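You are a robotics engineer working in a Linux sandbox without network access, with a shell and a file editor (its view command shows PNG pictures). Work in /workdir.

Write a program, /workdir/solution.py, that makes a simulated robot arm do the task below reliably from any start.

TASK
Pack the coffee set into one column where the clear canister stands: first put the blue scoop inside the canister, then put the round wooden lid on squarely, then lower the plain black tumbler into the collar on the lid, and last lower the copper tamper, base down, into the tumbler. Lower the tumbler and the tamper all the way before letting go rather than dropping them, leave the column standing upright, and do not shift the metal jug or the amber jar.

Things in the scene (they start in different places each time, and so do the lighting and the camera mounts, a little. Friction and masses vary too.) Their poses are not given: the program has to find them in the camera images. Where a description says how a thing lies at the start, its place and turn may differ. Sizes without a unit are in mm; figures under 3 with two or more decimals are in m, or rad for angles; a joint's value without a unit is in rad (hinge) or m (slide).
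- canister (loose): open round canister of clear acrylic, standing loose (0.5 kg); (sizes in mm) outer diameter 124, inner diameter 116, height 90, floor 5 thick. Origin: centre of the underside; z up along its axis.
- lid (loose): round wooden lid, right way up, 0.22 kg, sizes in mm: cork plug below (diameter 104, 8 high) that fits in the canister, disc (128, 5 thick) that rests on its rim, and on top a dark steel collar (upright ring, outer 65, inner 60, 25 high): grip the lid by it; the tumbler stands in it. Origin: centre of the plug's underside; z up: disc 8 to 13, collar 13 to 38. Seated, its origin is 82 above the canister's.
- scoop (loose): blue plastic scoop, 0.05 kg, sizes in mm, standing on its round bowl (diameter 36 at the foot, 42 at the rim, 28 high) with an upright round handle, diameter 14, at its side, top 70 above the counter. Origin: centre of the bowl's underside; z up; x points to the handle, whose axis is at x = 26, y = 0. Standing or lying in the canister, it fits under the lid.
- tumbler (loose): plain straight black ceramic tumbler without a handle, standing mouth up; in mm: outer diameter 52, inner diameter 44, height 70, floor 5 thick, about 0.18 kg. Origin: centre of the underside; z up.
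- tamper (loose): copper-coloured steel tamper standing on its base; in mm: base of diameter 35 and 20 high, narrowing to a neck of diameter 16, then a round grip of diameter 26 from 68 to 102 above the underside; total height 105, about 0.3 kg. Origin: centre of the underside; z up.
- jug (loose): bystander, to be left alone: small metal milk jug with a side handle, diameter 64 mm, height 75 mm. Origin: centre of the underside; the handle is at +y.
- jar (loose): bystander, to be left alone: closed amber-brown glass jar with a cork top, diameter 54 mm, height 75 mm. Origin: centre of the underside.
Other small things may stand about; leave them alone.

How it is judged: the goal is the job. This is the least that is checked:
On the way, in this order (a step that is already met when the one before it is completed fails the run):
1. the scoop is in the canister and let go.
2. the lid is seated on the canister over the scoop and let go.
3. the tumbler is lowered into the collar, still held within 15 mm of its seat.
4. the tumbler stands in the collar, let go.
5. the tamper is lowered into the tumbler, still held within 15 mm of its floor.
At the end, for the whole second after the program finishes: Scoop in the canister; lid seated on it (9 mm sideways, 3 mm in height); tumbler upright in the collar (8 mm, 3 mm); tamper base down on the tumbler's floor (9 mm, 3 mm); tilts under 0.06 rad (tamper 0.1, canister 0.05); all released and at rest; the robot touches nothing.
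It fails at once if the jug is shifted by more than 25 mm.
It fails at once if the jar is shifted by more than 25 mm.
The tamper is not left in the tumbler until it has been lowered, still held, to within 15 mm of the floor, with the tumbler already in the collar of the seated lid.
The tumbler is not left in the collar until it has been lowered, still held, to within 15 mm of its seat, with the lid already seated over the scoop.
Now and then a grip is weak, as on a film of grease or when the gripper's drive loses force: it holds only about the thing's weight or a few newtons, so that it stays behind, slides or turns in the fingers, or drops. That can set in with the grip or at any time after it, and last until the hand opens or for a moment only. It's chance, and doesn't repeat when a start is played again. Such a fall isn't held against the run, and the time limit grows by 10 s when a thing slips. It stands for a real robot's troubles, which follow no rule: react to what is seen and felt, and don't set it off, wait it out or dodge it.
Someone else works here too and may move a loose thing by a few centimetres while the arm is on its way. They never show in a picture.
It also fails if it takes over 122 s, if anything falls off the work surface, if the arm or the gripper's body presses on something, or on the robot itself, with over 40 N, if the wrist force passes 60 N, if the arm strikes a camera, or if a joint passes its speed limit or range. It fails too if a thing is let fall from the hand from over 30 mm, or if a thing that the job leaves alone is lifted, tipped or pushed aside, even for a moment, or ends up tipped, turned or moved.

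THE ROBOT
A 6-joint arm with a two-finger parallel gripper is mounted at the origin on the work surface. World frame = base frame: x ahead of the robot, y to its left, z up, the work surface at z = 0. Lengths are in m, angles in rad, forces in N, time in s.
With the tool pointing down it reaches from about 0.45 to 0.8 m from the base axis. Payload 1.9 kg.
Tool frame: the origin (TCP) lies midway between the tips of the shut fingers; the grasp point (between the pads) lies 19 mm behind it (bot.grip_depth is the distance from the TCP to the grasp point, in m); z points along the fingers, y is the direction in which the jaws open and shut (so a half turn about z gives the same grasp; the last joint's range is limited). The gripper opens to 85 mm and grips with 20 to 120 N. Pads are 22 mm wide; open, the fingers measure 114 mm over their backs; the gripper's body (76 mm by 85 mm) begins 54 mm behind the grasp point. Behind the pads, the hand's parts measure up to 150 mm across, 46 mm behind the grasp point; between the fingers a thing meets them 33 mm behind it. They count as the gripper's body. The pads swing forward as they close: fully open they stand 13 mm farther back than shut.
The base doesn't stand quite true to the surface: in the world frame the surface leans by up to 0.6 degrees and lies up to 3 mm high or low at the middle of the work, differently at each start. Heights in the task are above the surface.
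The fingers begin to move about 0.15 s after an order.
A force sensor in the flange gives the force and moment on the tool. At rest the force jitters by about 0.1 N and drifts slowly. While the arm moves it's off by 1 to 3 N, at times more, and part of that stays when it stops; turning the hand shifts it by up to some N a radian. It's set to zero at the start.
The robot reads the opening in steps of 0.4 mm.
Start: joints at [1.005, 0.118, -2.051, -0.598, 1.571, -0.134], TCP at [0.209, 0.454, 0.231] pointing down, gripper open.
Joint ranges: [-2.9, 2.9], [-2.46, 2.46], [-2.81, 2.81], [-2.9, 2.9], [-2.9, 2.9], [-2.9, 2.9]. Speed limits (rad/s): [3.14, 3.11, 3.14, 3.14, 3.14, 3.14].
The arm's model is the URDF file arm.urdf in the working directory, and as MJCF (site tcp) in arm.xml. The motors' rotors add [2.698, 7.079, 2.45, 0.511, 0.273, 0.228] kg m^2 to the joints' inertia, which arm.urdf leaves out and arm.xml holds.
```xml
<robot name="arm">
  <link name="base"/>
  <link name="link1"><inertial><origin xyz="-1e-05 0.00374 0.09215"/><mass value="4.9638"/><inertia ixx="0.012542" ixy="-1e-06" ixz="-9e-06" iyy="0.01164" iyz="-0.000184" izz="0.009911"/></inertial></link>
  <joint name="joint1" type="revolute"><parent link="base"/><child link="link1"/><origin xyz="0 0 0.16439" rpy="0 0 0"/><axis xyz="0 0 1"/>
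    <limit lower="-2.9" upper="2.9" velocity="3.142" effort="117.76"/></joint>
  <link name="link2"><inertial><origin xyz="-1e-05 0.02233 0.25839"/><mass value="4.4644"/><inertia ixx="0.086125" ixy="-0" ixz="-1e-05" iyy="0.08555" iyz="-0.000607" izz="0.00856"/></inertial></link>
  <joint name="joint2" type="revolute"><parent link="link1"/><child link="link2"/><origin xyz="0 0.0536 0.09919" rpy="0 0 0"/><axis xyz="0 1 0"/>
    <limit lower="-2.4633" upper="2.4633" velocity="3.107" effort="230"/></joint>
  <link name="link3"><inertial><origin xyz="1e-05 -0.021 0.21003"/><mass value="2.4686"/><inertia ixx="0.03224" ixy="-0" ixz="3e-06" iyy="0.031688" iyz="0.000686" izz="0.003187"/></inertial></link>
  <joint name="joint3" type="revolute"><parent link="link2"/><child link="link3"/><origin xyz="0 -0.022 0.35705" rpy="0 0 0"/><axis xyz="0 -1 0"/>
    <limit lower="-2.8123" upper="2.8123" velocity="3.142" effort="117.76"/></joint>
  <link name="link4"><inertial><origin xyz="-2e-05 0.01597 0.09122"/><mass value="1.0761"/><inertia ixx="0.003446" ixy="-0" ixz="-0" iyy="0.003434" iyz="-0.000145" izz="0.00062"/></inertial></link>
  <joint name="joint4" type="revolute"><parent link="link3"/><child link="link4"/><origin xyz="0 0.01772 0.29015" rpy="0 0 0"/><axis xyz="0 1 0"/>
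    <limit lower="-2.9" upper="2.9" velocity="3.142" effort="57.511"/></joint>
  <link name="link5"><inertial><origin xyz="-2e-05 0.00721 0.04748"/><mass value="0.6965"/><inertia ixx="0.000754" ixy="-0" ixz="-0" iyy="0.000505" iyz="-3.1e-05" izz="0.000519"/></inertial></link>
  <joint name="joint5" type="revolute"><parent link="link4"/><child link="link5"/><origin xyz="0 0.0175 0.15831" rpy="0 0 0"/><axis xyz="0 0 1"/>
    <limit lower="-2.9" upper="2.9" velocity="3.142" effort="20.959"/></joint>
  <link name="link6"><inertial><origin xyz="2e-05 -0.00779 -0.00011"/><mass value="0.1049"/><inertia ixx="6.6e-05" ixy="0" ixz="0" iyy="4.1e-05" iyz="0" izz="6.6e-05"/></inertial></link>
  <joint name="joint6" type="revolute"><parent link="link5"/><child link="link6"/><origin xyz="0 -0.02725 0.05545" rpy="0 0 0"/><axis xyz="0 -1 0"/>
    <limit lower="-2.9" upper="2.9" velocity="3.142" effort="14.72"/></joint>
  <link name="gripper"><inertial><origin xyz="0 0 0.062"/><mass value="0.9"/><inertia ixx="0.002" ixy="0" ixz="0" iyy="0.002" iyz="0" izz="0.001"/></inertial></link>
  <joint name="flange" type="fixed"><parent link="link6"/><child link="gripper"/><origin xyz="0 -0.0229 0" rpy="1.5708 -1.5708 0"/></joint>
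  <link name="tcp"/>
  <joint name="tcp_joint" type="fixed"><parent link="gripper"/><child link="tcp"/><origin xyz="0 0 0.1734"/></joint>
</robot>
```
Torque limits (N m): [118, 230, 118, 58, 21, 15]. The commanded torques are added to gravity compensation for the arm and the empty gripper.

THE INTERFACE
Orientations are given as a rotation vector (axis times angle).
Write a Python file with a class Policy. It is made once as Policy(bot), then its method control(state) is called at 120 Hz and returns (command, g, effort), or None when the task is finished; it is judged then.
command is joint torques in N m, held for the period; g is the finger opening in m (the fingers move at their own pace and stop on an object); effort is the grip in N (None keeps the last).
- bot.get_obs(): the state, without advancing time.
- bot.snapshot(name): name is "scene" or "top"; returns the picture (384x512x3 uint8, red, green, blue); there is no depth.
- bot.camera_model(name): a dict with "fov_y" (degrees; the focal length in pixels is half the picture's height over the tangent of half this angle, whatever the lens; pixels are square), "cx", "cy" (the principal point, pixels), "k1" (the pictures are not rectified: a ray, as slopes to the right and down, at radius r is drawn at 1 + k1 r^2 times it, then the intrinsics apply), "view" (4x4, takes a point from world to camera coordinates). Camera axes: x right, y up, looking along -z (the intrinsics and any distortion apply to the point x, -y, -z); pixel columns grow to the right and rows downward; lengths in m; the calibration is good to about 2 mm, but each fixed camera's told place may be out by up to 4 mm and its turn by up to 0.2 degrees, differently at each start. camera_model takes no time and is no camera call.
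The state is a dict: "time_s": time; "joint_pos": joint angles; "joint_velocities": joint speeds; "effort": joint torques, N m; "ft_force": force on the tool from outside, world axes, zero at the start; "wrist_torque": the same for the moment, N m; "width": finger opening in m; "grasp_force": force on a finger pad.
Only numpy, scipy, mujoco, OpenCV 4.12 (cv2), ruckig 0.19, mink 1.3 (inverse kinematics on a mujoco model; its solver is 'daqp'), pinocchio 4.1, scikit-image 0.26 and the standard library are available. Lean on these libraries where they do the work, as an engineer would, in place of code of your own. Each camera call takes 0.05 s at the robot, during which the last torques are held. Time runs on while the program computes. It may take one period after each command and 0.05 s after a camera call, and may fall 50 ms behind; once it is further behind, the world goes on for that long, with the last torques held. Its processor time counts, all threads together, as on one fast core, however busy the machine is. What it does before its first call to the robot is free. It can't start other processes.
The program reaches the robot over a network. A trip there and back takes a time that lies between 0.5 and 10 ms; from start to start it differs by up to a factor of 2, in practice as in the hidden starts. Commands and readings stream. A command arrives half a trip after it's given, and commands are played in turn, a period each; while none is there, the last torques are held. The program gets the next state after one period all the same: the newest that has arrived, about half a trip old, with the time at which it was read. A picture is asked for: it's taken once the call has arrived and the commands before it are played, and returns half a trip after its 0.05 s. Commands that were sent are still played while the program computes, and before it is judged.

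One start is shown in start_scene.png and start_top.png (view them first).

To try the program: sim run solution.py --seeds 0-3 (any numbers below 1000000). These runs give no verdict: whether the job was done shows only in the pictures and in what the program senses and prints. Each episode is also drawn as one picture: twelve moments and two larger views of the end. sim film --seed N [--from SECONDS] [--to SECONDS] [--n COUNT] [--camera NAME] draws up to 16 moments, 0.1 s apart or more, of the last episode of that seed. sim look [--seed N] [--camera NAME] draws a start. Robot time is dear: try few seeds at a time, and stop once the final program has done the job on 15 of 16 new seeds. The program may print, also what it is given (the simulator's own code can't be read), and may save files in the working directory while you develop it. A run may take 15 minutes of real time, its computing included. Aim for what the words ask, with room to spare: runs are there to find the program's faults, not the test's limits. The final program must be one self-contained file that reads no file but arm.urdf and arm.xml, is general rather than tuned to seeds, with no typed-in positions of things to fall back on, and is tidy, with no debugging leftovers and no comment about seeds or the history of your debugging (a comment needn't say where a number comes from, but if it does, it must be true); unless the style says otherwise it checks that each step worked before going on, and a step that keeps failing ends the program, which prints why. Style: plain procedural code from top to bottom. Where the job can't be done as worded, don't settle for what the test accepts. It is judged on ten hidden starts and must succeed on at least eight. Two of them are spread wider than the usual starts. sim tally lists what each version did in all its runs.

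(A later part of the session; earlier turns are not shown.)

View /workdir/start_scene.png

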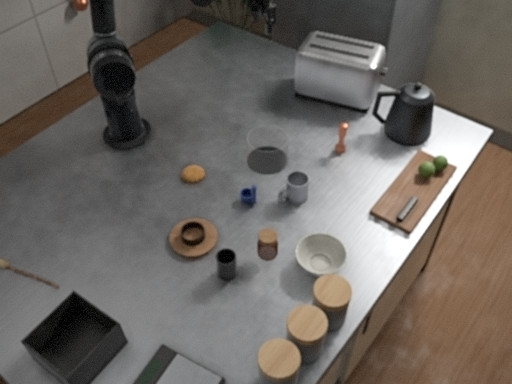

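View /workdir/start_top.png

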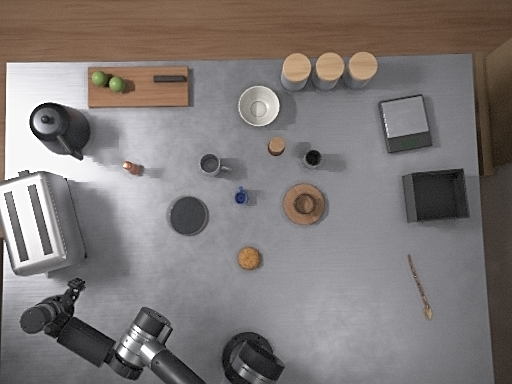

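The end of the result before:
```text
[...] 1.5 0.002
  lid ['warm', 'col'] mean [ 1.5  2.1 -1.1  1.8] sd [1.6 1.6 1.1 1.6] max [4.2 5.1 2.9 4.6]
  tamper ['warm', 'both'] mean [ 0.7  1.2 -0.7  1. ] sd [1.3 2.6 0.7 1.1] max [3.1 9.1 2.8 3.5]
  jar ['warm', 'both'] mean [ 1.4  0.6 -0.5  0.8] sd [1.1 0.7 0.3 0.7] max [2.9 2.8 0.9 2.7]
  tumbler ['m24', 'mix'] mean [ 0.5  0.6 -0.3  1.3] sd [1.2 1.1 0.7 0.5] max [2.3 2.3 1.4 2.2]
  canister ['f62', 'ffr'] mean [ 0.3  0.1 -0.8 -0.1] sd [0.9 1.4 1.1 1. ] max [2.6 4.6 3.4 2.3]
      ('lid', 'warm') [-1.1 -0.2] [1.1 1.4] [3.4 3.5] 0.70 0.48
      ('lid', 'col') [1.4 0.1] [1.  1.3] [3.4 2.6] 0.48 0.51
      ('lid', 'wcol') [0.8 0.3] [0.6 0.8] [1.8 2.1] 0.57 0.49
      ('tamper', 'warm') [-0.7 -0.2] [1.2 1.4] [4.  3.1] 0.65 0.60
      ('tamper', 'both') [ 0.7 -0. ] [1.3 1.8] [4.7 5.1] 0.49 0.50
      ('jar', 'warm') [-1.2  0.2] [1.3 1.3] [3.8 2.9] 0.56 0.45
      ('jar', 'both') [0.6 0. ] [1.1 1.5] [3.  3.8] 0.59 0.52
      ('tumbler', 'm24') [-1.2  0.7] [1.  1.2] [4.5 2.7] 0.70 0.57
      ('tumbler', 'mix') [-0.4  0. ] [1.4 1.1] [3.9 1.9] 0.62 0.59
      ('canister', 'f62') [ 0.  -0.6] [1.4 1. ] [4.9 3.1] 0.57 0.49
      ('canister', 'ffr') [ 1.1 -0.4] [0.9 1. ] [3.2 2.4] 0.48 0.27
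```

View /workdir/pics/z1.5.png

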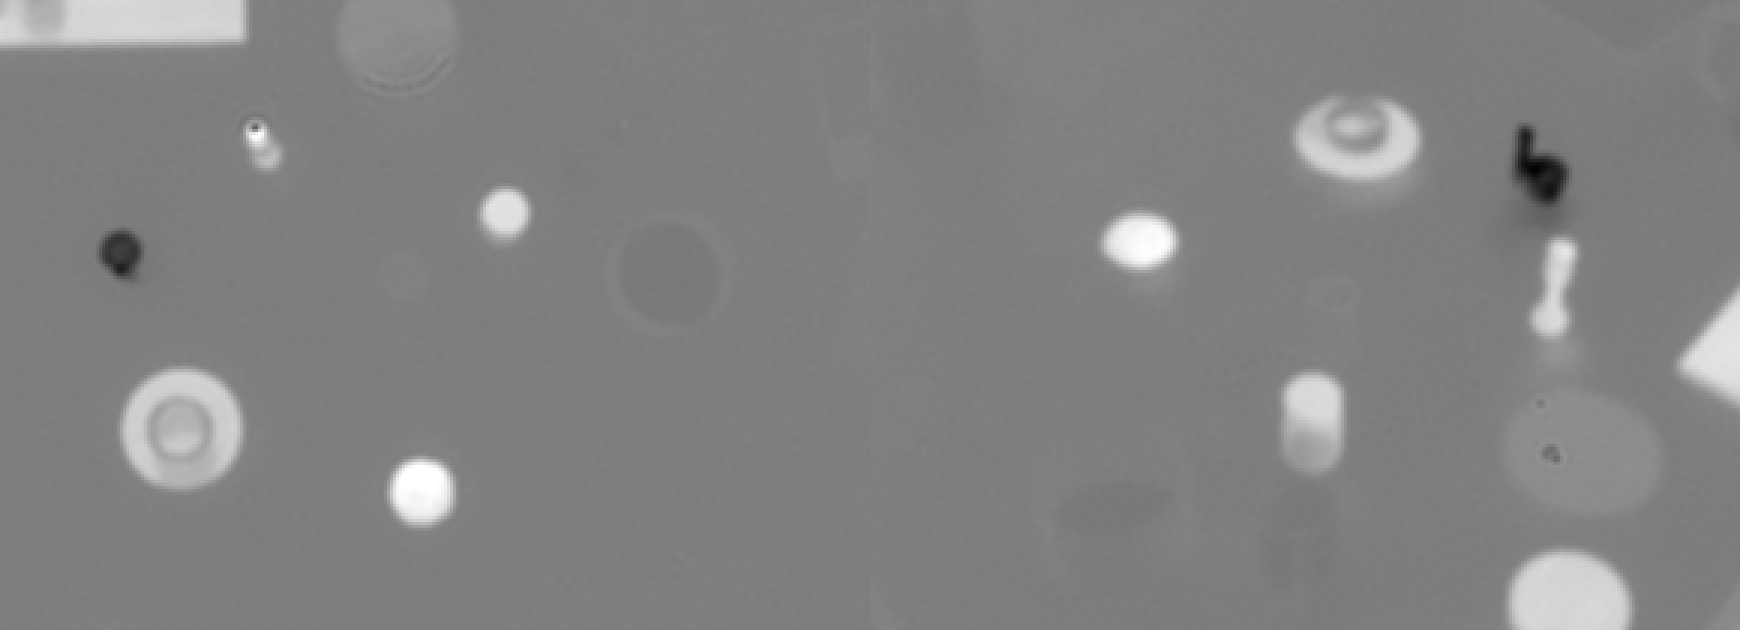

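```bash
cd /workdir; cat > solution.py <<'E'
"""Pack the coffee set into one column: scoop, lid, tumbler, tamper.

Things are found by fitting their known outlines to the two camera pictures.
Functions that take robot time are generators that yield one command per period.
"""
from collections import deque
from types import SimpleNamespace

import cv2
import mink
import mujoco
import numpy as np
import ruckig
from scipy.interpolate import CubicSpline
from scipy.optimize import least_squares
from scipy.spatial.transform import Rotation

cv2.setNumThreads(1)

MM = 1e-3
DT = 1 / 120
UP = np.array([0.0, 0.0, 1.0])
CAMERAS = ("top", "scene")
WORK_MIDDLE = np.array([0.55, 0.0])

rig = SimpleNamespace()


class Trouble(Exception):
    """A step did not work; the message says why."""


# ---------------------------------------------------------------- shapes

def rot(vector):
    return Rotation.from_rotvec(vector).as_matrix()


def unit(vector):
    return vector / (np.linalg.norm(vector) + 1e-12)


def pose(p, R):
    return SimpleNamespace(p=np.array(p, float), R=R)


def turned(profile, x=0):
    """Convex pieces (point sets) of a round body, from (radius, height) pairs in mm."""
    a = np.linspace(0, 2 * np.pi, 32, endpoint=False)
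    rings = [np.c_[x + r * np.cos(a), r * np.sin(a), np.full(32, z)] * MM for r, z in profile]
    return [np.vstack(pair) for pair in zip(rings, rings[1:])]


def cylinder(radius, bottom, top, x=0):
    return turned([(radius, bottom), (radius, top)], x)


def circle(radius, z):
    return cylinder(radius, z - 0.3, z)


BODY = {
    "lid": cylinder(64, 8, 13) + cylinder(32.5, 13, 38),
    "scoop": turned([(18, 0), (21, 28)]) + cylinder(7, 10, 70, x=26),
    "canister": cylinder(62, 0, 90),
    "jar": cylinder(27, 0, 62) + cylinder(25, 62, 75),
    "tamper": turned([(17.5, 0), (17.5, 20), (8, 36), (8, 52), (13, 68), (13, 102), (8, 105)]),
    "tumbler": cylinder(26, 0, 70),
    "jug": cylinder(32, 0, 75),
}
HEIGHT = {name: np.vstack(pieces)[:, 2].max() for name, pieces in BODY.items()}
RADIUS = {name: np.vstack(pieces)[:, 0].max() for name, pieces in BODY.items()}

# Outlines that show in the pictures: (shape, how its inside differs from its outside, weight).
MARKS = {
    "lid": [(cylinder(64, 8, 13), "warm", 0.8), (cylinder(32.5, 13, 38), "dark", 0.2)],
    "scoop": [(BODY["scoop"], "blue", 0.65), (BODY["scoop"], "dark", 0.35)],
    "canister": [(cylinder(62, 0, 5), "dark", 0.5), (circle(58, 5), "dark", 0.25), (circle(57, 90), "dark", 0.25)],
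    "jar": [(BODY["jar"], "warm", 0.65), (BODY["jar"], "edge", 0.35)],
    "tamper": [(BODY["tamper"], "warm", 0.85), (BODY["tamper"], "edge", 0.15)],
    "tumbler": [(circle(23.5, 70), "dark", 0.6), (BODY["tumbler"], "edge", 0.4)],
    "jug": [(circle(28, 75), "edge", 0.5), (BODY["jug"], "edge", 0.5)],
}

# Per thing to pack: where the TCP takes it (own frame), its width there, the spare opening
# on approach, what it goes on, and the heights on that of its seat and of the rim to pass.
JOBS = {
    "scoop": SimpleNamespace(at=(0.026, 0, 0.046), width=0.014, spare=0.030, on="canister", seat=0.005, rim=0.090),
    "lid": SimpleNamespace(at=(0, 0, 0.013), width=0.065, spare=0.020, on="canister", seat=0.082, rim=0.090),
    "tumbler": SimpleNamespace(at=(0, 0, 0.037), width=0.052, spare=0.018, on="lid", seat=0.013, rim=0.038),
    "tamper": SimpleNamespace(at=(0, 0, 0.074), width=0.026, spare=0.020, on="tumbler", seat=0.005, rim=0.070),
}


def hand_pieces(opening):
    """Convex pieces of the gripper in the tool frame."""
    half = opening / 2 / MM
    back = 13 * (opening / 0.085) ** 2.4
    bulge = 63 + 12 * opening / 0.085
    levels = [(-back, half, half + 9, 11), (-back - 18, half, half + 14, 12), (-back - 37, half, half + 16, 14),
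              (-52, half / 2, (half + 16 + bulge) / 2, 19), (-65, 5, bulge, 19), (-95, 5, 55, 19)]
    pieces = cylinder(43, -120, -73) + cylinder(40, -250, -120)
    for side in (-1, 1):
        slices = [np.array([(x, side * y, z) for x in (-thick, 0, thick) for y in (inner, outer)]) * MM
                  for z, inner, outer, thick in levels]
        pieces += [np.vstack(pair) for pair in zip(slices, slices[1:])]
    return pieces


def placed(pieces, at):
    return [piece @ at.R.T + at.p for piece in pieces]


# ---------------------------------------------------------------- arm

MODEL = mujoco.MjModel.from_xml_path("arm.xml")
MODEL.opt.gravity[:] = 0
DATA = mujoco.MjData(MODEL)
IK = mink.Configuration(MODEL)
IK_TASK = mink.FrameTask("tcp", "site", position_cost=1.0, orientation_cost=0.3, lm_damping=0.1)
JOINT_LIMIT = MODEL.jnt_range[:, 1] - 0.08
TORQUE_LIMIT = 0.8 * np.array([118, 230, 118, 58, 21, 15])
FRICTION = np.array([4.0, 6.0, 3.5, 2.0, 0.6, 0.5])
BANDWIDTH = 25.0
JOINT_SPEED = 1.9
GRIP_FORCE = 70.0


def tool_pose(q=None):
    DATA.qpos[:] = rig.state["joint_pos"] if q is None else q
    mujoco.mj_kinematics(MODEL, DATA)
    return pose(DATA.site_xpos[0], DATA.site_xmat[0].reshape(3, 3).copy())


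def solve_joints(p, R, q):
    IK.update(q)
    IK_TASK.set_target(mink.SE3.from_rotation_and_translation(mink.SO3.from_matrix(R), p))
    for _ in range(30):
        if np.abs(IK_TASK.compute_error(IK)).max() < 2e-5:
            return IK.q.copy()
        IK.integrate_inplace(mink.solve_ik(IK, [IK_TASK], 1.0, "daqp", 1e-9), 1.0)
    raise Trouble(f"the pose at {p.round(3)} is out of reach")


def servo(speed=np.zeros(6), accel=np.zeros(6)):
    """The command that tracks rig.goal: computed torque, friction feed-forward and an integrator."""
    state = rig.state
    DATA.qpos[:], DATA.qvel[:] = state["joint_pos"], speed
    mujoco.mj_forward(MODEL, DATA)
    error = rig.goal - state["joint_pos"]
    rig.integral = np.clip(rig.integral + 4 * BANDWIDTH ** 2 * error * DT, -8, 8)
    wanted = accel + BANDWIDTH ** 2 * error + 1.6 * BANDWIDTH * (speed - state["joint_velocities"]) + rig.integral
    torque = np.zeros(6)
    mujoco.mj_mulM(MODEL, DATA, torque, wanted)
    torque += DATA.qfrc_bias + FRICTION * np.tanh(speed / 0.005)
    return np.clip(torque, -TORQUE_LIMIT, TORQUE_LIMIT), rig.opening, GRIP_FORCE


def wait(seconds):
    for _ in range(max(1, round(seconds / DT))):
        yield servo()


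def wrench(samples):
    """Force and moment at the wrist, averaged over the latest readings."""
    return np.mean(list(rig.wrenches)[-samples:], axis=0)


def follow(knots, duration, ramp, stop=None):
    """Run along the joint path; returns True if stop() ended the move early."""
    knots = np.array(knots)
    if (np.abs(knots) > JOINT_LIMIT).any():
        raise Trouble("the move would leave a joint's range")
    path = CubicSpline(np.linspace(0, 1, len(knots)), knots)
    duration = max(duration, np.abs(np.diff(knots, axis=0)).max() * (len(knots) - 1) / JOINT_SPEED, 0.05)
    request, timing = ruckig.InputParameter(1), ruckig.Trajectory(1)
    request.target_position = [1.0]
    request.max_velocity = [1 / duration]
    request.max_acceleration = [1.5 / duration / ramp]
    request.max_jerk = [4.5 / duration / ramp ** 2]
    ruckig.Ruckig(1).calculate(request, timing)
    yield from wait(2 * DT)
    start, t = rig.state["time_s"], 0.0
    while t < timing.duration:
        t = min(rig.state["time_s"] - start, timing.duration)
        (s,), (ds,), (dds,) = timing.at_time(t)
        if stop and stop():
            speed = path(s, 1) * ds
            steps = int(np.abs(speed).max() / 6 / DT)
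            for left in range(steps, 0, -1):
                s = min(1.0, s + ds * left / steps * DT)
                rig.goal = path(s)
                yield servo(path(s, 1) * ds * left / steps, -speed / steps / DT)
            rig.goal = np.array(rig.state["joint_pos"])
            return True
        rig.goal = path(s)
        yield servo(path(s, 1) * ds, path(s, 2) * ds ** 2 + path(s, 1) * dds)
    return False


def plan(points, R):
    """Joint knots that take the TCP through the points while the hand turns evenly to R."""
    start = tool_pose(rig.goal)
    turn = Rotation.from_matrix(R @ start.R.T).as_rotvec()
    knots = [rig.goal]
    for i, p in enumerate(points, 1):
        knots.append(solve_joints(p, rot(turn * i / len(points)) @ start.R, knots[-1]))
    return knots


def move(p, R=None, speed=0.2, ramp=0.3, stop=None):
    """Straight move of the TCP."""
    start = tool_pose(rig.goal)
    points = np.linspace(start.p, p, 7)[1:]
    knots = plan(points, start.R if R is None else R)
    return (yield from follow(knots, np.linalg.norm(p - start.p) / speed, ramp, stop))


def swing(p, R, speed, stop=None):
    """Move round the base axis, so that the TCP stays within reach."""
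    start = tool_pose(rig.goal).p
    ends = [(np.hypot(x, y), np.arctan2(y, x), z) for x, y, z in (start, p)]
    radius, angle, z = np.linspace(*ends, 11).T
    points = np.c_[radius * np.cos(angle), radius * np.sin(angle), z]
    length = np.linalg.norm(np.diff(points, axis=0), axis=1).sum()
    return (yield from follow(plan(points[1:], R), length / speed, 0.45, stop))


def feel_down(distance, speed, force=5.0):
    """Lower the hand until something resists; returns the change of wrench then, or None."""
    yield from wait(0.08)
    zero = wrench(8)
    goal = tool_pose(rig.goal).p - distance * surface_frame()[:, 2]

    def resisted():
        push = (wrench(2) - zero)[:3]
        return push[2] > force or np.linalg.norm(push) > 3 * force or dropped()

    if not (yield from move(goal, speed=speed, ramp=0.2, stop=resisted)):
        return None
    yield from wait(0.06)
    return wrench(6) - zero


def set_fingers(opening):
    """Order an opening and wait until the fingers have stopped."""
    rig.opening = opening
    yield from wait(0.25)
    widths = deque([np.inf], maxlen=10)
    for _ in range(150):
        widths.append(rig.state["width"])
        if max(widths) - min(widths) < 0.6 * MM:
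            break
        yield servo()


def dropped():
    return rig.held is not None and rig.state["width"] < 0.5 * JOBS[rig.held.name].width


def pointing_down(yaw):
    """Tool orientation square to the surface, the jaws closing along the given heading."""
    return surface_frame() @ rot(UP * (yaw + np.pi / 2)) @ np.diag([1.0, -1.0, -1.0])


def easiest_yaw(yaw, p, then=0.0):
    """The yaw or its half turn, whichever is the nearer that keeps the last joint in range at p."""
    now = tool_pose(rig.goal)
    heading = np.arctan2(now.R[1, 1], now.R[0, 1])
    swung = np.arctan2(p[1], p[0]) - np.arctan2(now.p[1], now.p[0])
    turns = (yaw - heading + np.array([0, np.pi]) + np.pi) % (2 * np.pi) - np.pi
    last = rig.goal[5] + swung - turns
    reach = np.maximum(np.abs(last), np.abs(last - then))
    return heading + turns[np.argmin(np.abs(turns) + 10 * np.maximum(reach - 2.6, 0))]


# ---------------------------------------------------------------- cameras

CALIBRATION_SPREAD = np.r_[np.tile([2.5 * MM] * 3 + [0.002] * 3, 2), 2 * MM, 0.006, 0.006]


def make_camera(name, fix):
    """The told camera with its place and turn corrected by the calibration."""
    told = rig.told[name]
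    shift, turn = fix[6 * CAMERAS.index(name):][:6].reshape(2, 3)
    view = np.diag([1.0, -1.0, -1.0]) @ np.asarray(told["view"])[:3]
    return SimpleNamespace(R=rot(turn) @ view[:, :3], eye=shift - view[:, :3].T @ view[:, 3], k1=told["k1"],
                           focal=192 / np.tan(np.radians(told["fov_y"]) / 2), centre=np.array([told["cx"], told["cy"]]))


def project(camera, points):
    local = (points - camera.eye) @ camera.R.T
    slope = local[..., :2] / local[..., 2:]
    return camera.focal * slope * (1 + camera.k1 * (slope ** 2).sum(-1, keepdims=True)) + camera.centre


def unproject(camera, pixel, height, fix):
    """The point seen at a pixel that lies at the given height above the surface."""
    slope = drawn = (pixel - camera.centre) / camera.focal
    for _ in range(4):
        slope = drawn / (1 + camera.k1 * slope @ slope)
    ray = camera.R.T @ np.r_[slope, 1]
    drop = surface_z(camera.eye, fix) + height - camera.eye[2]
    return camera.eye + ray * drop / (ray[2] - fix[13:] @ ray[:2])


def surface_z(p, fix=None):
    fix = rig.fix if fix is None else fix
    return fix[12] + (p[..., :2] - WORK_MIDDLE) @ fix[13:]


def surface_frame():
    return rot([rig.fix[14], -rig.fix[13], 0])


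def on_surface(p, height=0.0):
    return np.r_[p[:2], surface_z(p) + height]


def calibrate():
    """Fit the cameras' errors and the surface's lean to things seen twice, or seen and felt."""
    def residuals(scaled):
        fix = scaled * CALIBRATION_SPREAD
        top, scene = (make_camera(name, fix) for name in CAMERAS)
        errors = [(unproject(top, a, h, fix) - unproject(scene, b, h, fix))[:2] / (1.3 * MM) for a, b, h in rig.pairs]
        errors += [(unproject(scene, pixel, h, fix) - p)[:2] / (0.5 * MM) for pixel, h, p in rig.anchors]
        errors = np.concatenate(errors)
        return np.r_[scaled, errors / (1 + (errors / 2.5) ** 2) ** 0.25]

    rig.fix = least_squares(residuals, rig.fix / CALIBRATION_SPREAD, ftol=1e-4).x * CALIBRATION_SPREAD
    rig.cameras = {name: make_camera(name, rig.fix) for name in CAMERAS}


def deblur_kernel(sigma):
    f = np.fft.fftfreq(64)
    blur = np.exp(-2 * (np.pi * sigma) ** 2 * (f[:, None] ** 2 + f ** 2))
    kernel = np.fft.fftshift(np.fft.ifft2(blur / (blur ** 2 + 0.01)).real)[23:42, 23:42]
    return (kernel / kernel.sum()).astype(np.float32)


COLOUR_BLUR = 2.0
DEBLUR = deblur_kernel(COLOUR_BLUR)


def contrasts(picture):
    """Darkness, warmth and blueness against the counter. The cameras blur colour, so it is sharpened."""
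    luma = picture @ np.float32([0.299, 0.587, 0.114])
    soft = cv2.GaussianBlur(luma, (0, 0), COLOUR_BLUR)
    dark = cv2.GaussianBlur(luma, (0, 0), 0.6) / -16
    maps = {"dark": dark, "edge": dark}
    for name, mix in (("warm", [1, 0, -1]), ("blue", [-0.5, -0.5, 1])):
        colour = picture @ np.float32(mix)
        tint = np.median((colour / (soft + 1))[100:280:4, 130:380:4])
        maps[name] = cv2.filter2D(colour - tint * soft, -1, DEBLUR) / 10
    return maps


def paint(mask, camera, pieces):
    for piece in pieces:
        cv2.fillConvexPoly(mask, cv2.convexHull(np.round(project(camera, piece) * 16).astype(np.int32)), 0, shift=4)


def robot_pieces():
    pieces = placed(hand_pieces(rig.state["width"]), tool_pose())
    ball = 0.06 * np.vstack([unit(np.array(d) - 1.0) for d in np.ndindex(3, 3, 3)])
    return pieces + [np.vstack([a + ball, b + ball]) for a, b in zip(DATA.xpos[:6], DATA.xpos[1:7])]


def look():
    """Take fresh pictures with both cameras and mark what the robot hides in them."""
    yield from wait(0.05)
    for name in CAMERAS:
        picture = np.mean([rig.bot.snapshot(name) for _ in range(2)], axis=0, dtype=np.float32)
        rig.views[name] = contrasts(picture)
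        rig.views[name]["clear"] = np.ones(picture.shape[:2], np.float32)
        paint(rig.views[name]["clear"], rig.cameras[name], robot_pieces())
        yield servo()


# ---------------------------------------------------------------- finding things

def outline(camera, pieces):
    """Evenly spaced pixels on the outline of the pieces, with outward normals."""
    zoom = 6
    drawn = [project(camera, piece) for piece in pieces]
    corner = np.vstack(drawn).min(0) - 1
    mask = np.zeros(((np.vstack(drawn).max(0) + 1 - corner) * zoom).astype(int)[::-1], np.uint8)
    for points in drawn:
        cv2.fillConvexPoly(mask, cv2.convexHull(np.round((points - corner) * zoom * 16).astype(np.int32)), 1, shift=4)
    line = max(cv2.findContours(mask, cv2.RETR_EXTERNAL, cv2.CHAIN_APPROX_NONE)[0], key=len)[:, 0]
    run = np.cumsum(np.linalg.norm(np.diff(line, axis=0, prepend=line[-1:]), axis=1))
    picks = np.searchsorted(run, np.linspace(0, run[-1], 64, endpoint=False))
    near = line[(picks[:, None] + np.arange(-4, 5)) % len(line)]
    along = near[:, 5:].sum(1) - near[:, :4].sum(1)
    normals = np.c_[-along[:, 1], along[:, 0]] / (np.linalg.norm(along, axis=1, keepdims=True) + 1e-9)
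    return near[:, 2:7].mean(1) / zoom + corner, normals


def sample(image, pixels):
    return cv2.remap(image, pixels.astype(np.float32), None, cv2.INTER_LINEAR, borderMode=cv2.BORDER_REPLICATE)


def middle(name, at):
    return at.p + at.R[:, 2] * HEIGHT[name] / 2


def clear_masks(name, at, cameras):
    """Per camera, the pixels where neither the robot nor a nearer thing hides this one."""
    masks = {}
    for view in cameras:
        camera = rig.cameras[view]
        mask = rig.views[view]["clear"].copy()
        depth = np.linalg.norm(middle(name, at) - camera.eye)
        for other, there in rig.things.items():
            if other not in (name, "canister") and np.linalg.norm(middle(other, there) - camera.eye) < depth:
                paint(mask, camera, placed(BODY[other], there))
        masks[view] = cv2.erode(mask, np.ones((3, 3), np.uint8))
    return masks


def scores(name, at, shifts, masks, step):
    """For each shift of the pose, how well its visible outline matches (up to 1), and how much shows."""
    total, shown = np.zeros(len(shifts)), np.zeros(len(shifts))
    for view, mask in masks.items():
        camera, centre = rig.cameras[view], middle(name, at)
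        moved = (project(camera, centre + shifts) - project(camera, centre))[:, None].astype(np.float32)
        for pieces, kind, weight in MARKS[name]:
            pixels, normals = (a.astype(np.float32) for a in outline(camera, placed(pieces, at)))
            image = rig.views[view][kind]
            jump = sample(image, pixels - step * normals + moved) - sample(image, pixels + step * normals + moved)
            jump = np.abs(jump) if kind == "edge" else jump
            visible = sample(mask, pixels + moved if step > 1 else pixels[None])
            total += weight * (visible * jump / (1 + np.abs(jump))).mean(1)
            shown += weight * visible.mean(1)
    return total / np.maximum(shown, 0.3), shown


def grid(reach, pitch, axes=None):
    """Shifts over a square along two axes, by default those of the surface."""
    ticks = np.arange(-round(reach / pitch), round(reach / pitch) + 1) * pitch
    axes = surface_frame()[:, :2] if axes is None else axes
    return np.stack(np.meshgrid(ticks, ticks), -1).reshape(-1, 2) @ axes.T


def fit(name, at, reach, masks, axes=None):
    """The best match within reach of a pose, with its score and how much of it shows."""
    best = pose(at.p, at.R)
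    for shifts, step in ((grid(reach, max(2 * MM, reach / 15), axes), 1.5), (grid(2.4 * MM, 0.3 * MM, axes), 1.0)):
        score, shown = scores(name, best, shifts, masks, step)
        i = score.argmax()
        best.p, best.score, best.shown = best.p + shifts[i], score[i], shown[i]
    return best


def fit_turning(name, at, reach, masks):
    """Like fit, but also over turns about the vertical."""
    best = at
    for turns, span in ((np.arange(12) * np.pi / 6, reach), (np.linspace(-0.25, 0.25, 5), 2 * MM)):
        centre = middle(name, best)
        tries = [pose(centre + rot(UP * a) @ (best.p - centre), rot(UP * a) @ best.R) for a in turns]
        best = max((fit(name, t, span, masks) for t in tries), key=lambda f: f.score)
    return best


def candidates(name, count):
    """The places on the free surface that look most like the standing thing from above."""
    masks = {"top": rig.views["top"]["clear"]}
    shifts = grid(0.075, 0.005)
    tiles = [on_surface(WORK_MIDDLE + (x, y)) for x in np.arange(-0.225, 0.3, 0.15) for y in np.arange(-0.45, 0.5, 0.15)]
    score = np.concatenate([scores(name, pose(p, surface_frame()), shifts, masks, 2.0)[0] for p in tiles])
    places = np.vstack([p + shifts for p in tiles])
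    for other, there in rig.things.items():
        if other != name:
            score[np.linalg.norm((places - there.p)[:, :2], axis=1) < 0.8 * (RADIUS[name] + RADIUS[other])] = -1
    for _ in range(count):
        p = places[score.argmax()]
        score[np.linalg.norm(places - p, axis=1) < 0.03] = -1
        yield pose(p, surface_frame())


def fit_apart(name, at):
    """Fit the thing in each camera by itself, which the cameras' errors do not spoil."""
    above = fit(name, at, 0.008, clear_masks(name, at, ["top"]))
    aside = fit(name, above, 0.018, clear_masks(name, at, ["scene"]))
    return above, aside


def first_survey():
    """Find every thing, and make the two cameras agree on them."""
    yield from look()
    for name in BODY:
        above, aside = max((fit_apart(name, at) for at in candidates(name, 4)), key=lambda f: f[0].score + f[1].score)
        if above.score + aside.score < 0.6:
            raise Trouble(f"the {name} is not in the pictures")
        rig.things[name] = above
        if name not in ("scoop", "jug"):
            rig.pairs.append((project(rig.cameras["top"], middle(name, above)),
                              project(rig.cameras["scene"], middle(name, aside)), HEIGHT[name] / 2))
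        yield servo()
    calibrate()
    for name, at in rig.things.items():
        at = pose(on_surface(at.p), surface_frame())
        rig.things[name] = (fit_turning if name == "scoop" else fit)(name, at, 0.012, clear_masks(name, at, CAMERAS))
        yield servo()
    note("survey", rig.fix * 1e3, {n: (t.p * 1e3, t.score) for n, t in rig.things.items()})


def check_place(name):
    """Compare a thing with the latest pictures; returns True if it has been moved."""
    at = rig.things[name]
    masks = clear_masks(name, at, CAMERAS)
    near = fit(name, at, 0.004, masks)
    far = fit(name, at, 0.06, masks)
    note("check", name, "near", (near.p - at.p) * 1e3, near.score, near.shown, "far", (far.p - at.p) * 1e3, far.score, far.shown)
    if np.linalg.norm(far.p - at.p) > 0.007 and far.score > max(0.4, near.score + 0.12):
        rig.things[name] = far
        return True
    return False


def note(*words):
    pass


# ---------------------------------------------------------------- picking and placing

def clearance(name, p, yaw, opening):
    """The least distance from the hand at p to any other thing."""
    points = np.vstack(placed(hand_pieces(opening), pose(p, pointing_down(yaw))))
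    gaps = []
    for other, there in rig.things.items():
        if other != name:
            local = (points - there.p) @ there.R
            radius = RADIUS[other] + (0.025 if other == "jug" else 0)
            gaps.append(np.maximum(np.hypot(local[:, 0], local[:, 1]) - radius,
                                   np.abs(local[:, 2] - HEIGHT[other] / 2) - HEIGHT[other] / 2).min())
    return min(gaps)


def safe_height():
    return max(np.vstack(placed(BODY[name], at))[:, 2].max() for name, at in rig.things.items()
               if rig.held is None or name != rig.held.name) + 0.025


def at_height(p, z):
    return np.r_[p[:2], z]


def grip_point(name):
    at = rig.things[name]
    return at.p + at.R @ JOBS[name].at


def choose_grip(name):
    """The jaws' heading with most room, and the turn to a second heading if there is room for that."""
    job, p = JOBS[name], grip_point(name)
    yaws = np.arange(12) * np.pi / 12
    room = np.array([min(clearance(name, p, yaw, job.width + job.spare), 0.025) for yaw in yaws])
    swept = np.min([np.roll(room, -k) for k in range(7)], axis=0)
    turn = np.pi / 2 if name != "scoop" and swept.max() > 0.008 else 0.0
    options = [(easiest_yaw(yaw, p, turn), turn) for yaw in yaws]
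    heading = tool_pose(rig.goal).R[:, 1]
    effort = np.abs([yaw - np.arctan2(heading[1], heading[0]) for yaw, _ in options])
    note("room", name, room * 1e3)
    return options[np.argmax((swept if turn else room) - 0.001 * effort)]


def pick(name):
    job = JOBS[name]
    rig.opening = job.width + job.spare
    for _ in range(4):
        yaw, turn = choose_grip(name)
        p = grip_point(name)
        yield from move(at_height(tool_pose(rig.goal).p, max(safe_height(), tool_pose(rig.goal).p[2])))
        yield from swing(at_height(p, safe_height()), pointing_down(yaw), 0.45)
        yield from look()
        if any([check_place(other) for other in rig.things if other not in rig.packed]):
            continue
        yield from move(at_height(p, rig.things[name].p[2] + HEIGHT[name] + 0.012), speed=0.15)
        yield from look()
        if not check_place(name):
            break
    else:
        raise Trouble(f"the {name} keeps moving")
    if (yield from feel_down(tool_pose(rig.goal).p[2] - p[2], 0.05)) is not None:
        raise Trouble(f"the fingers met something on the way down to the {name}")
    if turn:
        yield from set_fingers(0.0)
        note("squeeze", rig.state["width"], rig.state["grasp_force"])
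        yield from set_fingers(job.width + job.spare)
        yield from move(p, pointing_down(yaw + turn))
    yield from set_fingers(0.0)
    note("grip", rig.state["width"], rig.state["grasp_force"])
    if abs(rig.state["width"] - job.width) > 0.004:
        raise Trouble(f"the fingers did not close on the {name}")
    tool, at = tool_pose(), rig.things[name]
    at = pose(at.p + tool.p - grip_point(name), at.R)
    yield from look()
    seen = fit(name, at, 0.010, clear_masks(name, at, ["scene"]))
    note("gripped", name, (seen.p - at.p) * 1e3, seen.score, seen.shown)
    if name == "lid" and turn:
        rig.anchors.append((project(rig.cameras["scene"], middle(name, seen)), HEIGHT[name] / 2, middle(name, at)))
        before = rig.cameras["top"]
        calibrate()
        for other, there in rig.things.items():
            h = HEIGHT[other] / 2
            there.p = unproject(rig.cameras["top"], project(before, middle(other, there)), h, rig.fix) - h * there.R[:, 2]
        at.p[2] = surface_z(at.p)
        note("anchored", rig.fix * 1e3)
    rig.held = SimpleNamespace(name=name, p=(at.p - tool.p) @ tool.R, R=tool.R.T @ at.R)
    del rig.things[name]


def held_pose():
    tool = tool_pose()
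    return pose(tool.p + tool.R @ rig.held.p, tool.R @ rig.held.R)


def see_held():
    name, at, tool = rig.held.name, held_pose(), tool_pose()
    masks = clear_masks(name, at, ["scene"])
    seen = fit(name, at, 0.012, masks, tool.R[:, [0, 2]])
    note("held", name, (seen.p - at.p) @ tool.R * 1e3, seen.score, seen.shown)
    return seen


def place(name):
    job = JOBS[name]
    normal = surface_frame()[:, 2]

    def over_seat(height):
        base = rig.things[job.on]
        toward = rig.cameras["scene"].eye - base.p
        R = pointing_down(easiest_yaw(np.arctan2(toward[1], toward[0]), base.p))
        centre = R @ (rig.held.p + rig.held.R @ ([0.018, 0, 0] if name == "scoop" else [0, 0, 0]))
        return base.p + normal * height - centre, R

    p, R = over_seat(job.rim + 0.02)
    z = max(safe_height() + tool_pose().p[2] - held_pose().p[2], p[2])
    yield from move(at_height(tool_pose(rig.goal).p, z), speed=0.15, stop=dropped)
    if not dropped():
        yield from swing(at_height(p, z), R, 0.25, stop=dropped)
    for _ in range(4):
        if not dropped():
            yield from move(*over_seat(job.rim + 0.02), speed=0.12, stop=dropped)
        if dropped():
            raise Trouble(f"the {name} slipped out of the fingers")
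        yield from look()
        see_held()
        if not check_place(job.on):
            break
    for height, speed in ((job.rim + 0.006, 0.05), (job.rim - 0.006, 0.015), (job.seat + 0.006, 0.05), (job.seat - 0.008, 0.012)):
        distance = (held_pose().p - rig.things[job.on].p) @ normal - height
        push = None
        if distance > 0.001:
            push = yield from feel_down(distance, speed)
        if push is not None:
            break
    above = (held_pose().p - rig.things[job.on].p) @ normal - job.seat
    note("contact", name, above * 1e3, push)
    if dropped() or push is None or above > 0.005:
        raise Trouble(f"the {name} did not reach its seat")
    rig.things[name] = held_pose()
    rig.held = None
    rig.packed.append(name)
    yield from set_fingers(job.width + 0.016)
    yield from move(at_height(tool_pose(rig.goal).p, safe_height()), speed=0.15)
    yield from look()
    check_place(name)


def pack():
    try:
        yield from first_survey()
        for name in JOBS:
            yield from pick(name)
            yield from place(name)
        print("Packed.")
    except Trouble as trouble:
        print("Stopped:", trouble)
        yield from wait(1.5)
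        yield from look()
    yield from wait(0.3)


class Policy:
    def __init__(self, bot):
        rig.bot = bot
        rig.told = {name: bot.camera_model(name) for name in CAMERAS}
        rig.fix = np.zeros(15)
        rig.cameras = {name: make_camera(name, rig.fix) for name in CAMERAS}
        rig.views, rig.things, rig.pairs, rig.anchors, rig.packed = {}, {}, [], [], []
        rig.goal = rig.home = np.array(bot.get_obs()["joint_pos"])
        rig.integral, rig.opening, rig.held = np.zeros(6), 0.085, None
        rig.wrenches = deque(maxlen=30)
        self.commands = pack()

    def control(self, state):
        rig.state = state
        rig.wrenches.append(np.r_[state["ft_force"], state["wrist_torque"]])
        return next(self.commands, None)
E
cat > dev/tail.py <<'E'

import pickle as _pk, copy as _cp
np.set_printoptions(precision=2, suppress=True, linewidth=220, legacy='1.25')
_LOG=dict(st=[],looks=[],notes=[])
def _f(w):
    if isinstance(w,float): return '%.3f'%w
    if isinstance(w,dict): return ' '.join(k+':'+_f(v) for k,v in w.items())
    if isinstance(w,tuple): return ' '.join(map(_f,w))
    return str(w)
def note(*w): _LOG['notes'].append('%.2f '%rig.state['time_s']+' '.join(map(_f,w)))
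_print=print
def print(*w): note('PRINT',*w); _print('%.1f'%rig.state['time_s'],*w)
_con=contrasts
_pics=[]
def contrasts(p):
    _pics.append(np.round(p).astype('uint8')); return _con(p)
_look=look
def look(*a):
    yield from _look(*a)
    _LOG['looks'].append(_cp.deepcopy(dict(pics=_pics[-2:],state=rig.state,fix=rig.fix,things=rig.things,held=rig.held,packed=rig.packed)))
_P=Policy
class Policy(_P):
    def control(s,st):
        try: c=_P.control(s,st)
        except Exception:
            import traceback; _print(traceback.format_exc()); c=None
        _LOG['st'].append(np.r_[st['time_s'],st['joint_pos'],rig.goal,st['ft_force'],st['wrist_torque'],st['width'],st['grasp_force'],rig.opening])
        if c is None or len(_LOG['st'])%1500==0 and False:
            _LOG['told']=rig.told; _LOG['st']=np.array(_LOG['st'])
            key='%05d'%(int(abs(rig.told['top']['view'][0][3])*1e6)%100000)
            _pk.dump(_LOG,open('logs/%s.pkl'%key,'wb')); open('logs/%s.txt'%key,'w').write('\n'.join(_LOG['notes'])+'\n'); _print('log',key)
        return c
E
mkdir -p logs; cat > dev/go.sh <<'E'
cd /workdir; cat solution.py dev/tail.py $2 > dev/run.py; sim run dev/run.py --seeds $1
E
sh dev/go.sh 0; cat logs/*.txt
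```

```text
seed 0: ran (62.83 s, 1.92 s of it while the program computed)
  peaks (forces smoothed over 0.04 s; joint_speed as a share of its limit): {'wrist_N': 22.5, 'joint_speed': 0.61}
  printed:
    61.2 Packed.
    log 21187
seed 0 drawn, picture: /workdir/pics/film_22_0.png
1 run
1.85 survey [-1.66  0.09  0.66  1.61 -0.08 -0.55  1.65 -0.08 -2.28  2.55 -0.48  0.21  1.04 -1.26  5.65] lid:[509.3  -92.7    0.57] 0.734 scoop:[518.34  87.97   1.58] 0.687 canister:[420.1  248.6    2.61] 0.562 jar:[ 675.4  -214.4    -0.33] 0.646 tamper:[560.7  149.5    1.87] 0.726 tumbler:[ 560.9  -200.4    -0.11] 0.650 jug:[434.8   29.5    1.35] 0.541
1.85 room scoop [-8.6  -8.23 -8.23 -8.9  -8.23 -4.68  4.14 10.77 11.54  7.53 -1.39 -8.23]
4.12 check lid near [0.   1.4  0.01] 0.740 1.889 far [0.   1.5  0.01] 0.740 1.888
4.12 check scoop near [-0.3 -0.9 -0. ] 0.654 1.000 far [-0.3 -0.9 -0. ] 0.654 1.000
4.12 check canister near [ 0.6 -0.3 -0. ] 0.583 1.463 far [ 0.6 -0.3 -0. ] 0.583 1.463
4.12 check jar near [ 0.3  0.  -0. ] 0.646 2.000 far [ 0.3  0.  -0. ] 0.646 2.000
4.12 check tamper near [-0.3 -0.3 -0. ] 0.714 1.455 far [-0.3 -0.3 -0. ] 0.714 1.455
4.12 check tumbler near [0.3 0.9 0. ] 0.660 2.000 far [0.3 0.9 0. ] 0.660 2.000
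4.12 check jug near [0.9 0.9 0. ] 0.542 1.113 far [0.9 0.9 0. ] 0.542 1.113
5.19 check scoop near [-0.6 -0.3 -0. ] 0.636 0.736 far [-0.6 -0.3 -0. ] 0.636 0.736
6.67 grip 0.012 68.225
6.95 gripped scoop [-0.9  -1.1  -0.01] 0.611 0.609
10.19 held scoop [-0.9  0.   0. ] 0.658 0.614
10.19 check canister near [ 0.6  -1.7  -0.01] 0.507 1.247 far [ 0.9  -1.5  -0.01] 0.510 1.226
14.42 contact scoop 0.153 [-1.49 -0.64  6.23 -0.11  0.25  0.02]
15.91 check scoop near [-0.3  -1.1  -0.01] 0.514 1.000 far [-0.6 -0.9 -0. ] 0.514 1.000
15.91 room lid [25.   25.   25.   25.   25.   25.   15.86  8.87 11.17  8.76 13.86 25.  ]
17.93 check lid near [-0.3   0.9   0.01] 0.692 0.887 far [-0.3   0.9   0.01] 0.692 0.887
17.93 check canister near [-0.  -0.3 -0. ] 0.565 1.998 far [-0.  -0.3 -0. ] 0.565 1.998
17.93 check jar near [0. 0. 0.] 0.646 2.000 far [0. 0. 0.] 0.646 2.000
17.93 check tamper near [0. 0. 0.] 0.727 2.000 far [0. 0. 0.] 0.727 2.000
17.93 check tumbler near [ 0.6 -0.3 -0. ] 0.669 1.886 far [ 0.6 -0.3 -0. ] 0.669 1.886
17.93 check jug near [-0.9  -1.5  -0.01] 0.586 1.016 far [-0.9  -1.5  -0.01] 0.586 1.016
19.18 check lid near [-0.3   1.4   0.01] 0.704 0.581 far [-0.3   1.2   0.01] 0.703 0.592
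20.62 squeeze 0.064 72.830
22.57 grip 0.062 76.360
22.84 gripped lid [-1.2   0.9   0.01] 0.699 0.445
22.84 anchored [-1.13 -0.36  0.6   1.05 -0.56 -0.5   2.12 -0.46 -2.57  3.02 -0.62  0.25  1.26 -1.13  4.62]
26.73 held lid [ 2.6  0.  -1.1] 0.708 0.746
26.73 check canister near [ 0.6  -1.4  -0.01] 0.472 1.173 far [ 0.9  -1.5  -0.01] 0.472 1.164
28.83 contact lid 0.317 [-0.78  0.41  5.91  0.22  0.33  0.02]
30.13 check lid near [1.1  2.   0.01] 0.711 1.007 far [0.9  1.6  0.01] 0.711 0.970
30.13 room tumbler [25.   24.11 25.   25.   25.   25.   25.   25.   25.   25.   24.35 25.  ]
32.32 check canister near [ 0.6  -4.9  -0.02] 0.561 0.771 far [ 0.6  -4.9  -0.02] 0.561 0.771
32.32 check jar near [0. 0. 0.] 0.620 1.516 far [0. 0. 0.] 0.620 1.516
32.32 check tamper near [ 0.3 -0.6 -0. ] 0.729 2.000 far [ 0.3 -0.6 -0. ] 0.729 2.000
32.32 check tumbler near [0.   1.4  0.01] 0.652 0.872 far [0.   1.2  0.01] 0.651 0.875
32.32 check jug near [ 0.3  -1.5  -0.01] 0.551 1.485 far [ 0.3  -1.5  -0.01] 0.551 1.485
33.48 check tumbler near [0.  0.5 0. ] 0.653 0.461 far [0.  0.9 0. ] 0.650 0.452
35.08 squeeze 0.050 74.721
36.98 grip 0.051 70.552
37.26 gripped tumbler [0.  0.6 0. ] 0.531 0.337
41.62 held tumbler [1.1 0.  2.6] 0.530 0.337
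41.62 check lid near [0.4  2.2  0.01] 0.631 1.140 far [0.9  1.6  0.01] 0.621 1.157
44.61 contact tumbler 0.578 [-0.37  0.07  2.34  0.02  0.06  0.01]
45.96 check tumbler near [-1.2   2.6   0.01] 0.518 0.783 far [-1.5   1.6   0.01] 0.522 0.764
45.96 room tamper [25. 25. 25. 25. 25. 25. 25. 25. 25. 25. 25. 25.]
47.45 check canister near [ 1.7  -2.9  -0.02] 0.589 0.505 far [ 1.5  -2.8  -0.01] 0.589 0.523
47.45 check jar near [0. 0. 0.] 0.647 2.000 far [0. 0. 0.] 0.647 2.000
47.45 check tamper near [-0.9   0.9   0.01] 0.693 1.000 far [-0.9   0.9   0.01] 0.693 1.000
47.45 check jug near [1.7  1.7  0.01] 0.518 2.000 far [1.8 1.5 0. ] 0.517 2.000
48.61 check tamper near [-1.4   1.7   0.01] 0.671 0.730 far [-1.5   1.2   0.01] 0.670 0.741
50.17 squeeze 0.024 69.113
52.10 grip 0.024 69.115
52.37 gripped tamper [0.   1.7  0.01] 0.660 0.561
56.00 held tamper [ 2.  -0.   0.1] 0.686 0.527
56.00 check tumbler near [2.3 1.2 0. ] 0.461 1.145 far [2.4 1.2 0. ] 0.464 1.148
59.89 contact tamper -0.625 [ 0.08 -0.18  4.02 -0.09  0.08 -0.01]
61.23 check tamper near [-0.6   3.1   0.01] 0.324 0.883 far [-40.9   62.4    0.33] 0.547 0.536
61.23 PRINT Packed.
```

View /workdir/pics/film_22_0.png

```bash
cd /workdir; sh dev/go.sh 1-5; grep -hE "PRINT|held|contact|grip|squeeze" logs/*.txt | awk '/grip 0.01/{print "--"}1'
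```

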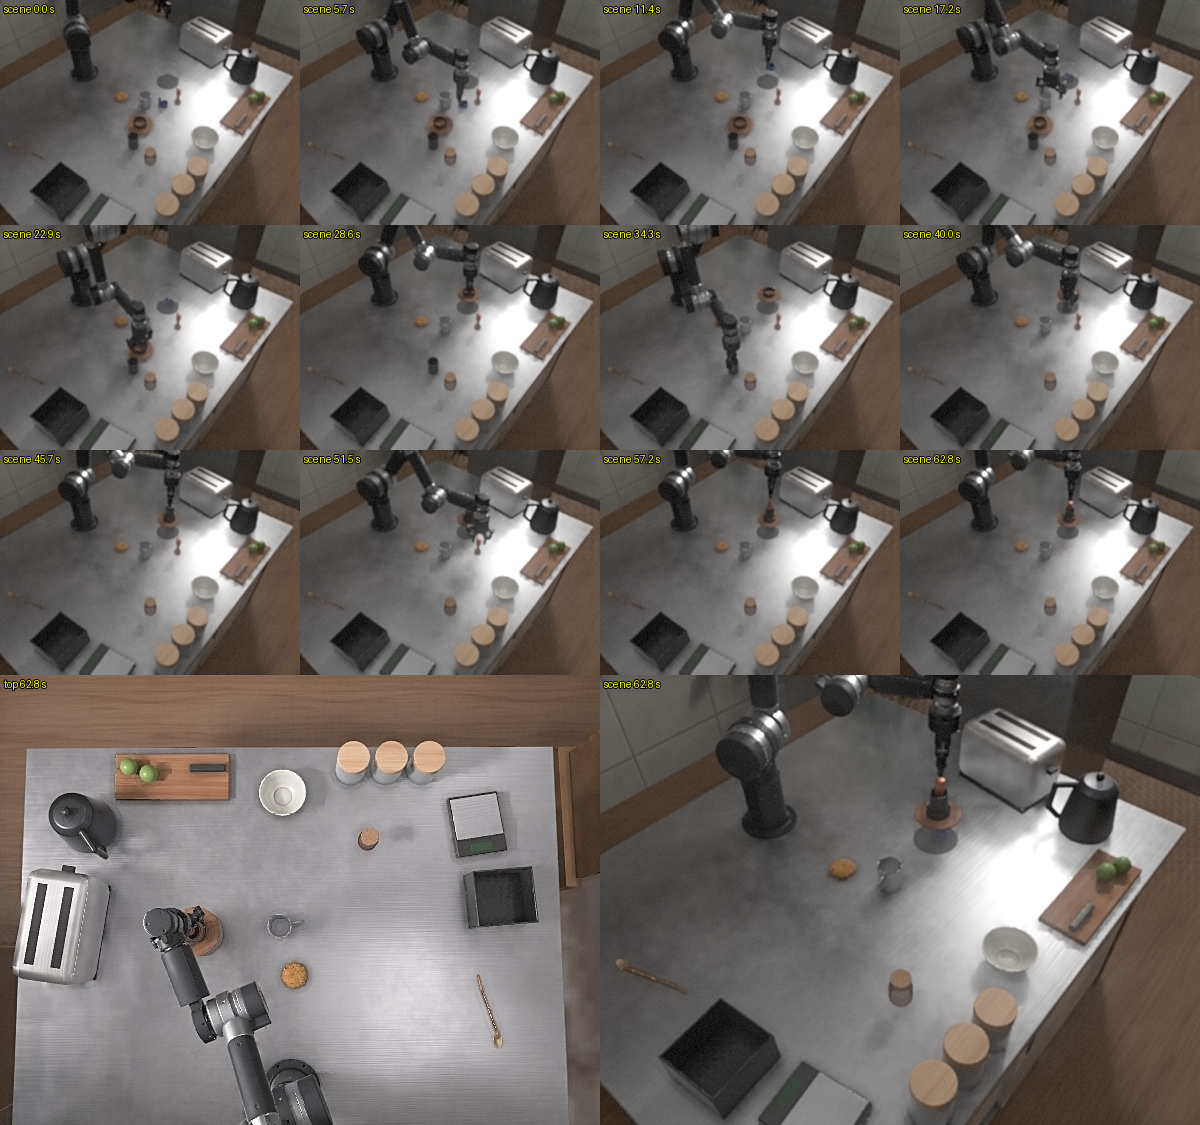

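```text
seed 1: ran (65.31 s, 2.02 s of it while the program computed)
  peaks (forces smoothed over 0.04 s; joint_speed as a share of its limit): {'wrist_N': 39.93, 'joint_speed': 0.61}
  printed:
    63.7 Packed.
    log 00086
seed 2: ran (62.19 s, 2.22 s of it while the program computed)
  peaks (forces smoothed over 0.04 s; joint_speed as a share of its limit): {'wrist_N': 27.87, 'joint_speed': 0.61}; upsets: ['scoop was moved 19 mm at 4.3 s']
  printed:
    60.6 Packed.
    log 31433
seed 3: ran (12.26 s, 1.83 s of it while the program computed)
  peaks (forces smoothed over 0.04 s; joint_speed as a share of its limit): {'wrist_N': 10.87, 'joint_speed': 0.29}; upsets: ['scoop was moved 25 mm at 3.3 s']
  printed:
    8.9 Stopped: the scoop slipped out of the fingers
    log 10207
seed 4: ran (64.07 s, 2.05 s of it while the program computed)
  peaks (forces smoothed over 0.04 s; joint_speed as a share of its limit): {'wrist_N': 31.92, 'joint_speed': 0.61}
  printed:
    62.5 Packed.
    log 13069
seed 5: ran (27.62 s, 1.72 s of it while the program computed)
  peaks (forces smoothed over 0.04 s; joint_speed as a share of its limit): {'wrist_N': 22.25, 'joint_speed': 0.61}
  printed:
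    24.2 Stopped: the lid slipped out of the fingers
    log 13463
seed 1 drawn, picture: /workdir/pics/film_27_1.png
seed 2 drawn, picture: /workdir/pics/film_27_2.png
seed 3 drawn, picture: /workdir/pics/film_27_3.png
seed 4 drawn, picture: /workdir/pics/film_27_4.png
seed 5 drawn, picture: /workdir/pics/film_27_5.png
5 run
--
6.47 grip 0.011 68.253
6.74 gripped scoop [-3.4   0.3   0.01] 0.566 0.569
11.60 held scoop [ 0.   0.  -4.8] 0.659 0.557
15.61 contact scoop 2.970 [-1.42  0.28  5.32  0.07  0.27  0.01]
22.15 squeeze 0.064 73.139
24.11 grip 0.062 70.013
24.38 gripped lid [-2.    4.3   0.02] 0.806 0.571
29.15 held lid [ 0.3 -0.   2. ] 0.774 0.678
31.19 contact lid 1.335 [-1.03  0.44  3.89 -0.12  0.04 -0.03]
36.93 squeeze 0.051 70.176
38.84 grip 0.050 68.755
39.11 gripped tumbler [-2.3   0.6   0.01] 0.665 0.373
42.65 held tumbler [-1.4  0.  14.4] 0.508 0.302
45.62 contact tumbler 1.043 [-0.57  0.87  4.75  0.07  0.27 -0.01]
51.84 squeeze 0.024 70.538
53.77 grip 0.024 70.648
54.04 gripped tamper [-0.  -0.3 -0. ] 0.738 0.581
58.60 held tamper [ 0.3 -0.   5.7] 0.767 0.532
62.38 contact tamper 0.653 [-0.13  0.7   4.1   0.11  0.1  -0.01]
63.71 PRINT Packed.
--
8.14 grip 0.011 68.218
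8.42 gripped scoop [ 2.   -1.1   0.01] 0.655 0.629
8.88 PRINT Stopped: the scoop slipped out of the fingers
--
6.97 grip 0.012 68.219
7.24 gripped scoop [-2.9  2.3  0. ] 0.637 0.601
10.51 held scoop [-0.6  0.  -4. ] 0.654 0.584
14.69 contact scoop 0.566 [-0.83  1.17  5.88  0.19  0.2  -0.01]
21.21 squeeze 0.063 74.411
23.17 grip 0.063 76.826
23.43 gripped lid [-5.1  0.9 -0. ] 0.688 0.516
28.07 held lid [ 0. -0. -2.] 0.744 0.737
30.23 contact lid -0.050 [ 0.3   0.43  4.03 -0.19 -0.04 -0.  ]
36.28 squeeze 0.050 74.138
38.19 grip 0.051 68.726
38.47 gripped tumbler [ 6.5  -7.6   0.01] 0.502 0.290
42.56 held tumbler [-0.5 -0.   1.6] 0.515 0.299
45.52 contact tumbler 0.994 [ 0.09 -0.2   2.11 -0.05 -0.01 -0.  ]
51.31 squeeze 0.024 69.456
53.24 grip 0.024 70.111
53.51 gripped tamper [-0.6  0.6 -0. ] 0.709 0.560
57.34 held tamper [2.  0.  2.6] 0.695 0.571
61.13 contact tamper 0.821 [-0.17 -0.37  2.39 -0.06  0.05 -0.  ]
62.47 PRINT Packed.
--
7.38 grip 0.011 68.251
7.65 gripped scoop [ 0.9  -2.6  -0.01] 0.546 0.400
11.07 held scoop [-0.6  0.  -0.5] 0.692 0.537
15.15 contact scoop 2.174 [-0.71  0.01  3.06  0.05  0.12  0.  ]
21.47 squeeze 0.062 74.824
23.42 grip 0.063 72.605
23.69 gripped lid [-0.9  -3.1  -0.03] 0.785 0.472
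24.25 PRINT Stopped: the lid slipped out of the fingers
--
6.67 grip 0.012 68.225
6.95 gripped scoop [-0.9  -1.1  -0.01] 0.611 0.609
10.19 held scoop [-0.9  0.   0. ] 0.658 0.614
14.42 contact scoop 0.153 [-1.49 -0.64  6.23 -0.11  0.25  0.02]
20.62 squeeze 0.064 72.830
22.57 grip 0.062 76.360
22.84 gripped lid [-1.2   0.9   0.01] 0.699 0.445
26.73 held lid [ 2.6  0.  -1.1] 0.708 0.746
28.83 contact lid 0.317 [-0.78  0.41  5.91  0.22  0.33  0.02]
35.08 squeeze 0.050 74.721
36.98 grip 0.051 70.552
37.26 gripped tumbler [0.  0.6 0. ] 0.531 0.337
41.62 held tumbler [1.1 0.  2.6] 0.530 0.337
44.61 contact tumbler 0.578 [-0.37  0.07  2.34  0.02  0.06  0.01]
50.17 squeeze 0.024 69.113
52.10 grip 0.024 69.115
52.37 gripped tamper [0.   1.7  0.01] 0.660 0.561
56.00 held tamper [ 2.  -0.   0.1] 0.686 0.527
59.89 contact tamper -0.625 [ 0.08 -0.18  4.02 -0.09  0.08 -0.01]
61.23 PRINT Packed.
--
8.93 grip 0.011 68.168
9.20 gripped scoop [ 1.1  -0.2   0.01] 0.616 0.312
13.25 held scoop [0.6 0.  2. ] 0.682 0.568
17.29 contact scoop 2.350 [-1.17 -0.71  6.29 -0.08  0.27  0.01]
23.52 squeeze 0.063 73.356
25.49 grip 0.062 80.298
25.77 gripped lid [4.   0.9  0.03] 0.725 0.547
29.98 held lid [-0.9  0.   0.3] 0.776 0.740
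32.05 contact lid 0.947 [-1.31  0.04  3.9   0.08  0.35  0.  ]
37.73 squeeze 0.051 70.103
39.64 grip 0.050 73.343
39.92 gripped tumbler [1.6  0.9  0.01] 0.681 0.292
43.29 held tumbler [-1.2 -0.   1.7] 0.537 0.340
46.36 contact tumbler -0.095 [-0.18 -0.21  3.83 -0.09  0.13  0.01]
51.98 grip 0.024 70.049
52.24 gripped tamper [-1.2   0.1  -0.01] 0.711 0.585
55.40 held tamper [-0.9  0.   4.6] 0.722 0.573
59.25 contact tamper -0.064 [-0.34  0.09  2.04 -0.1   0.    0.01]
60.59 PRINT Packed.
```

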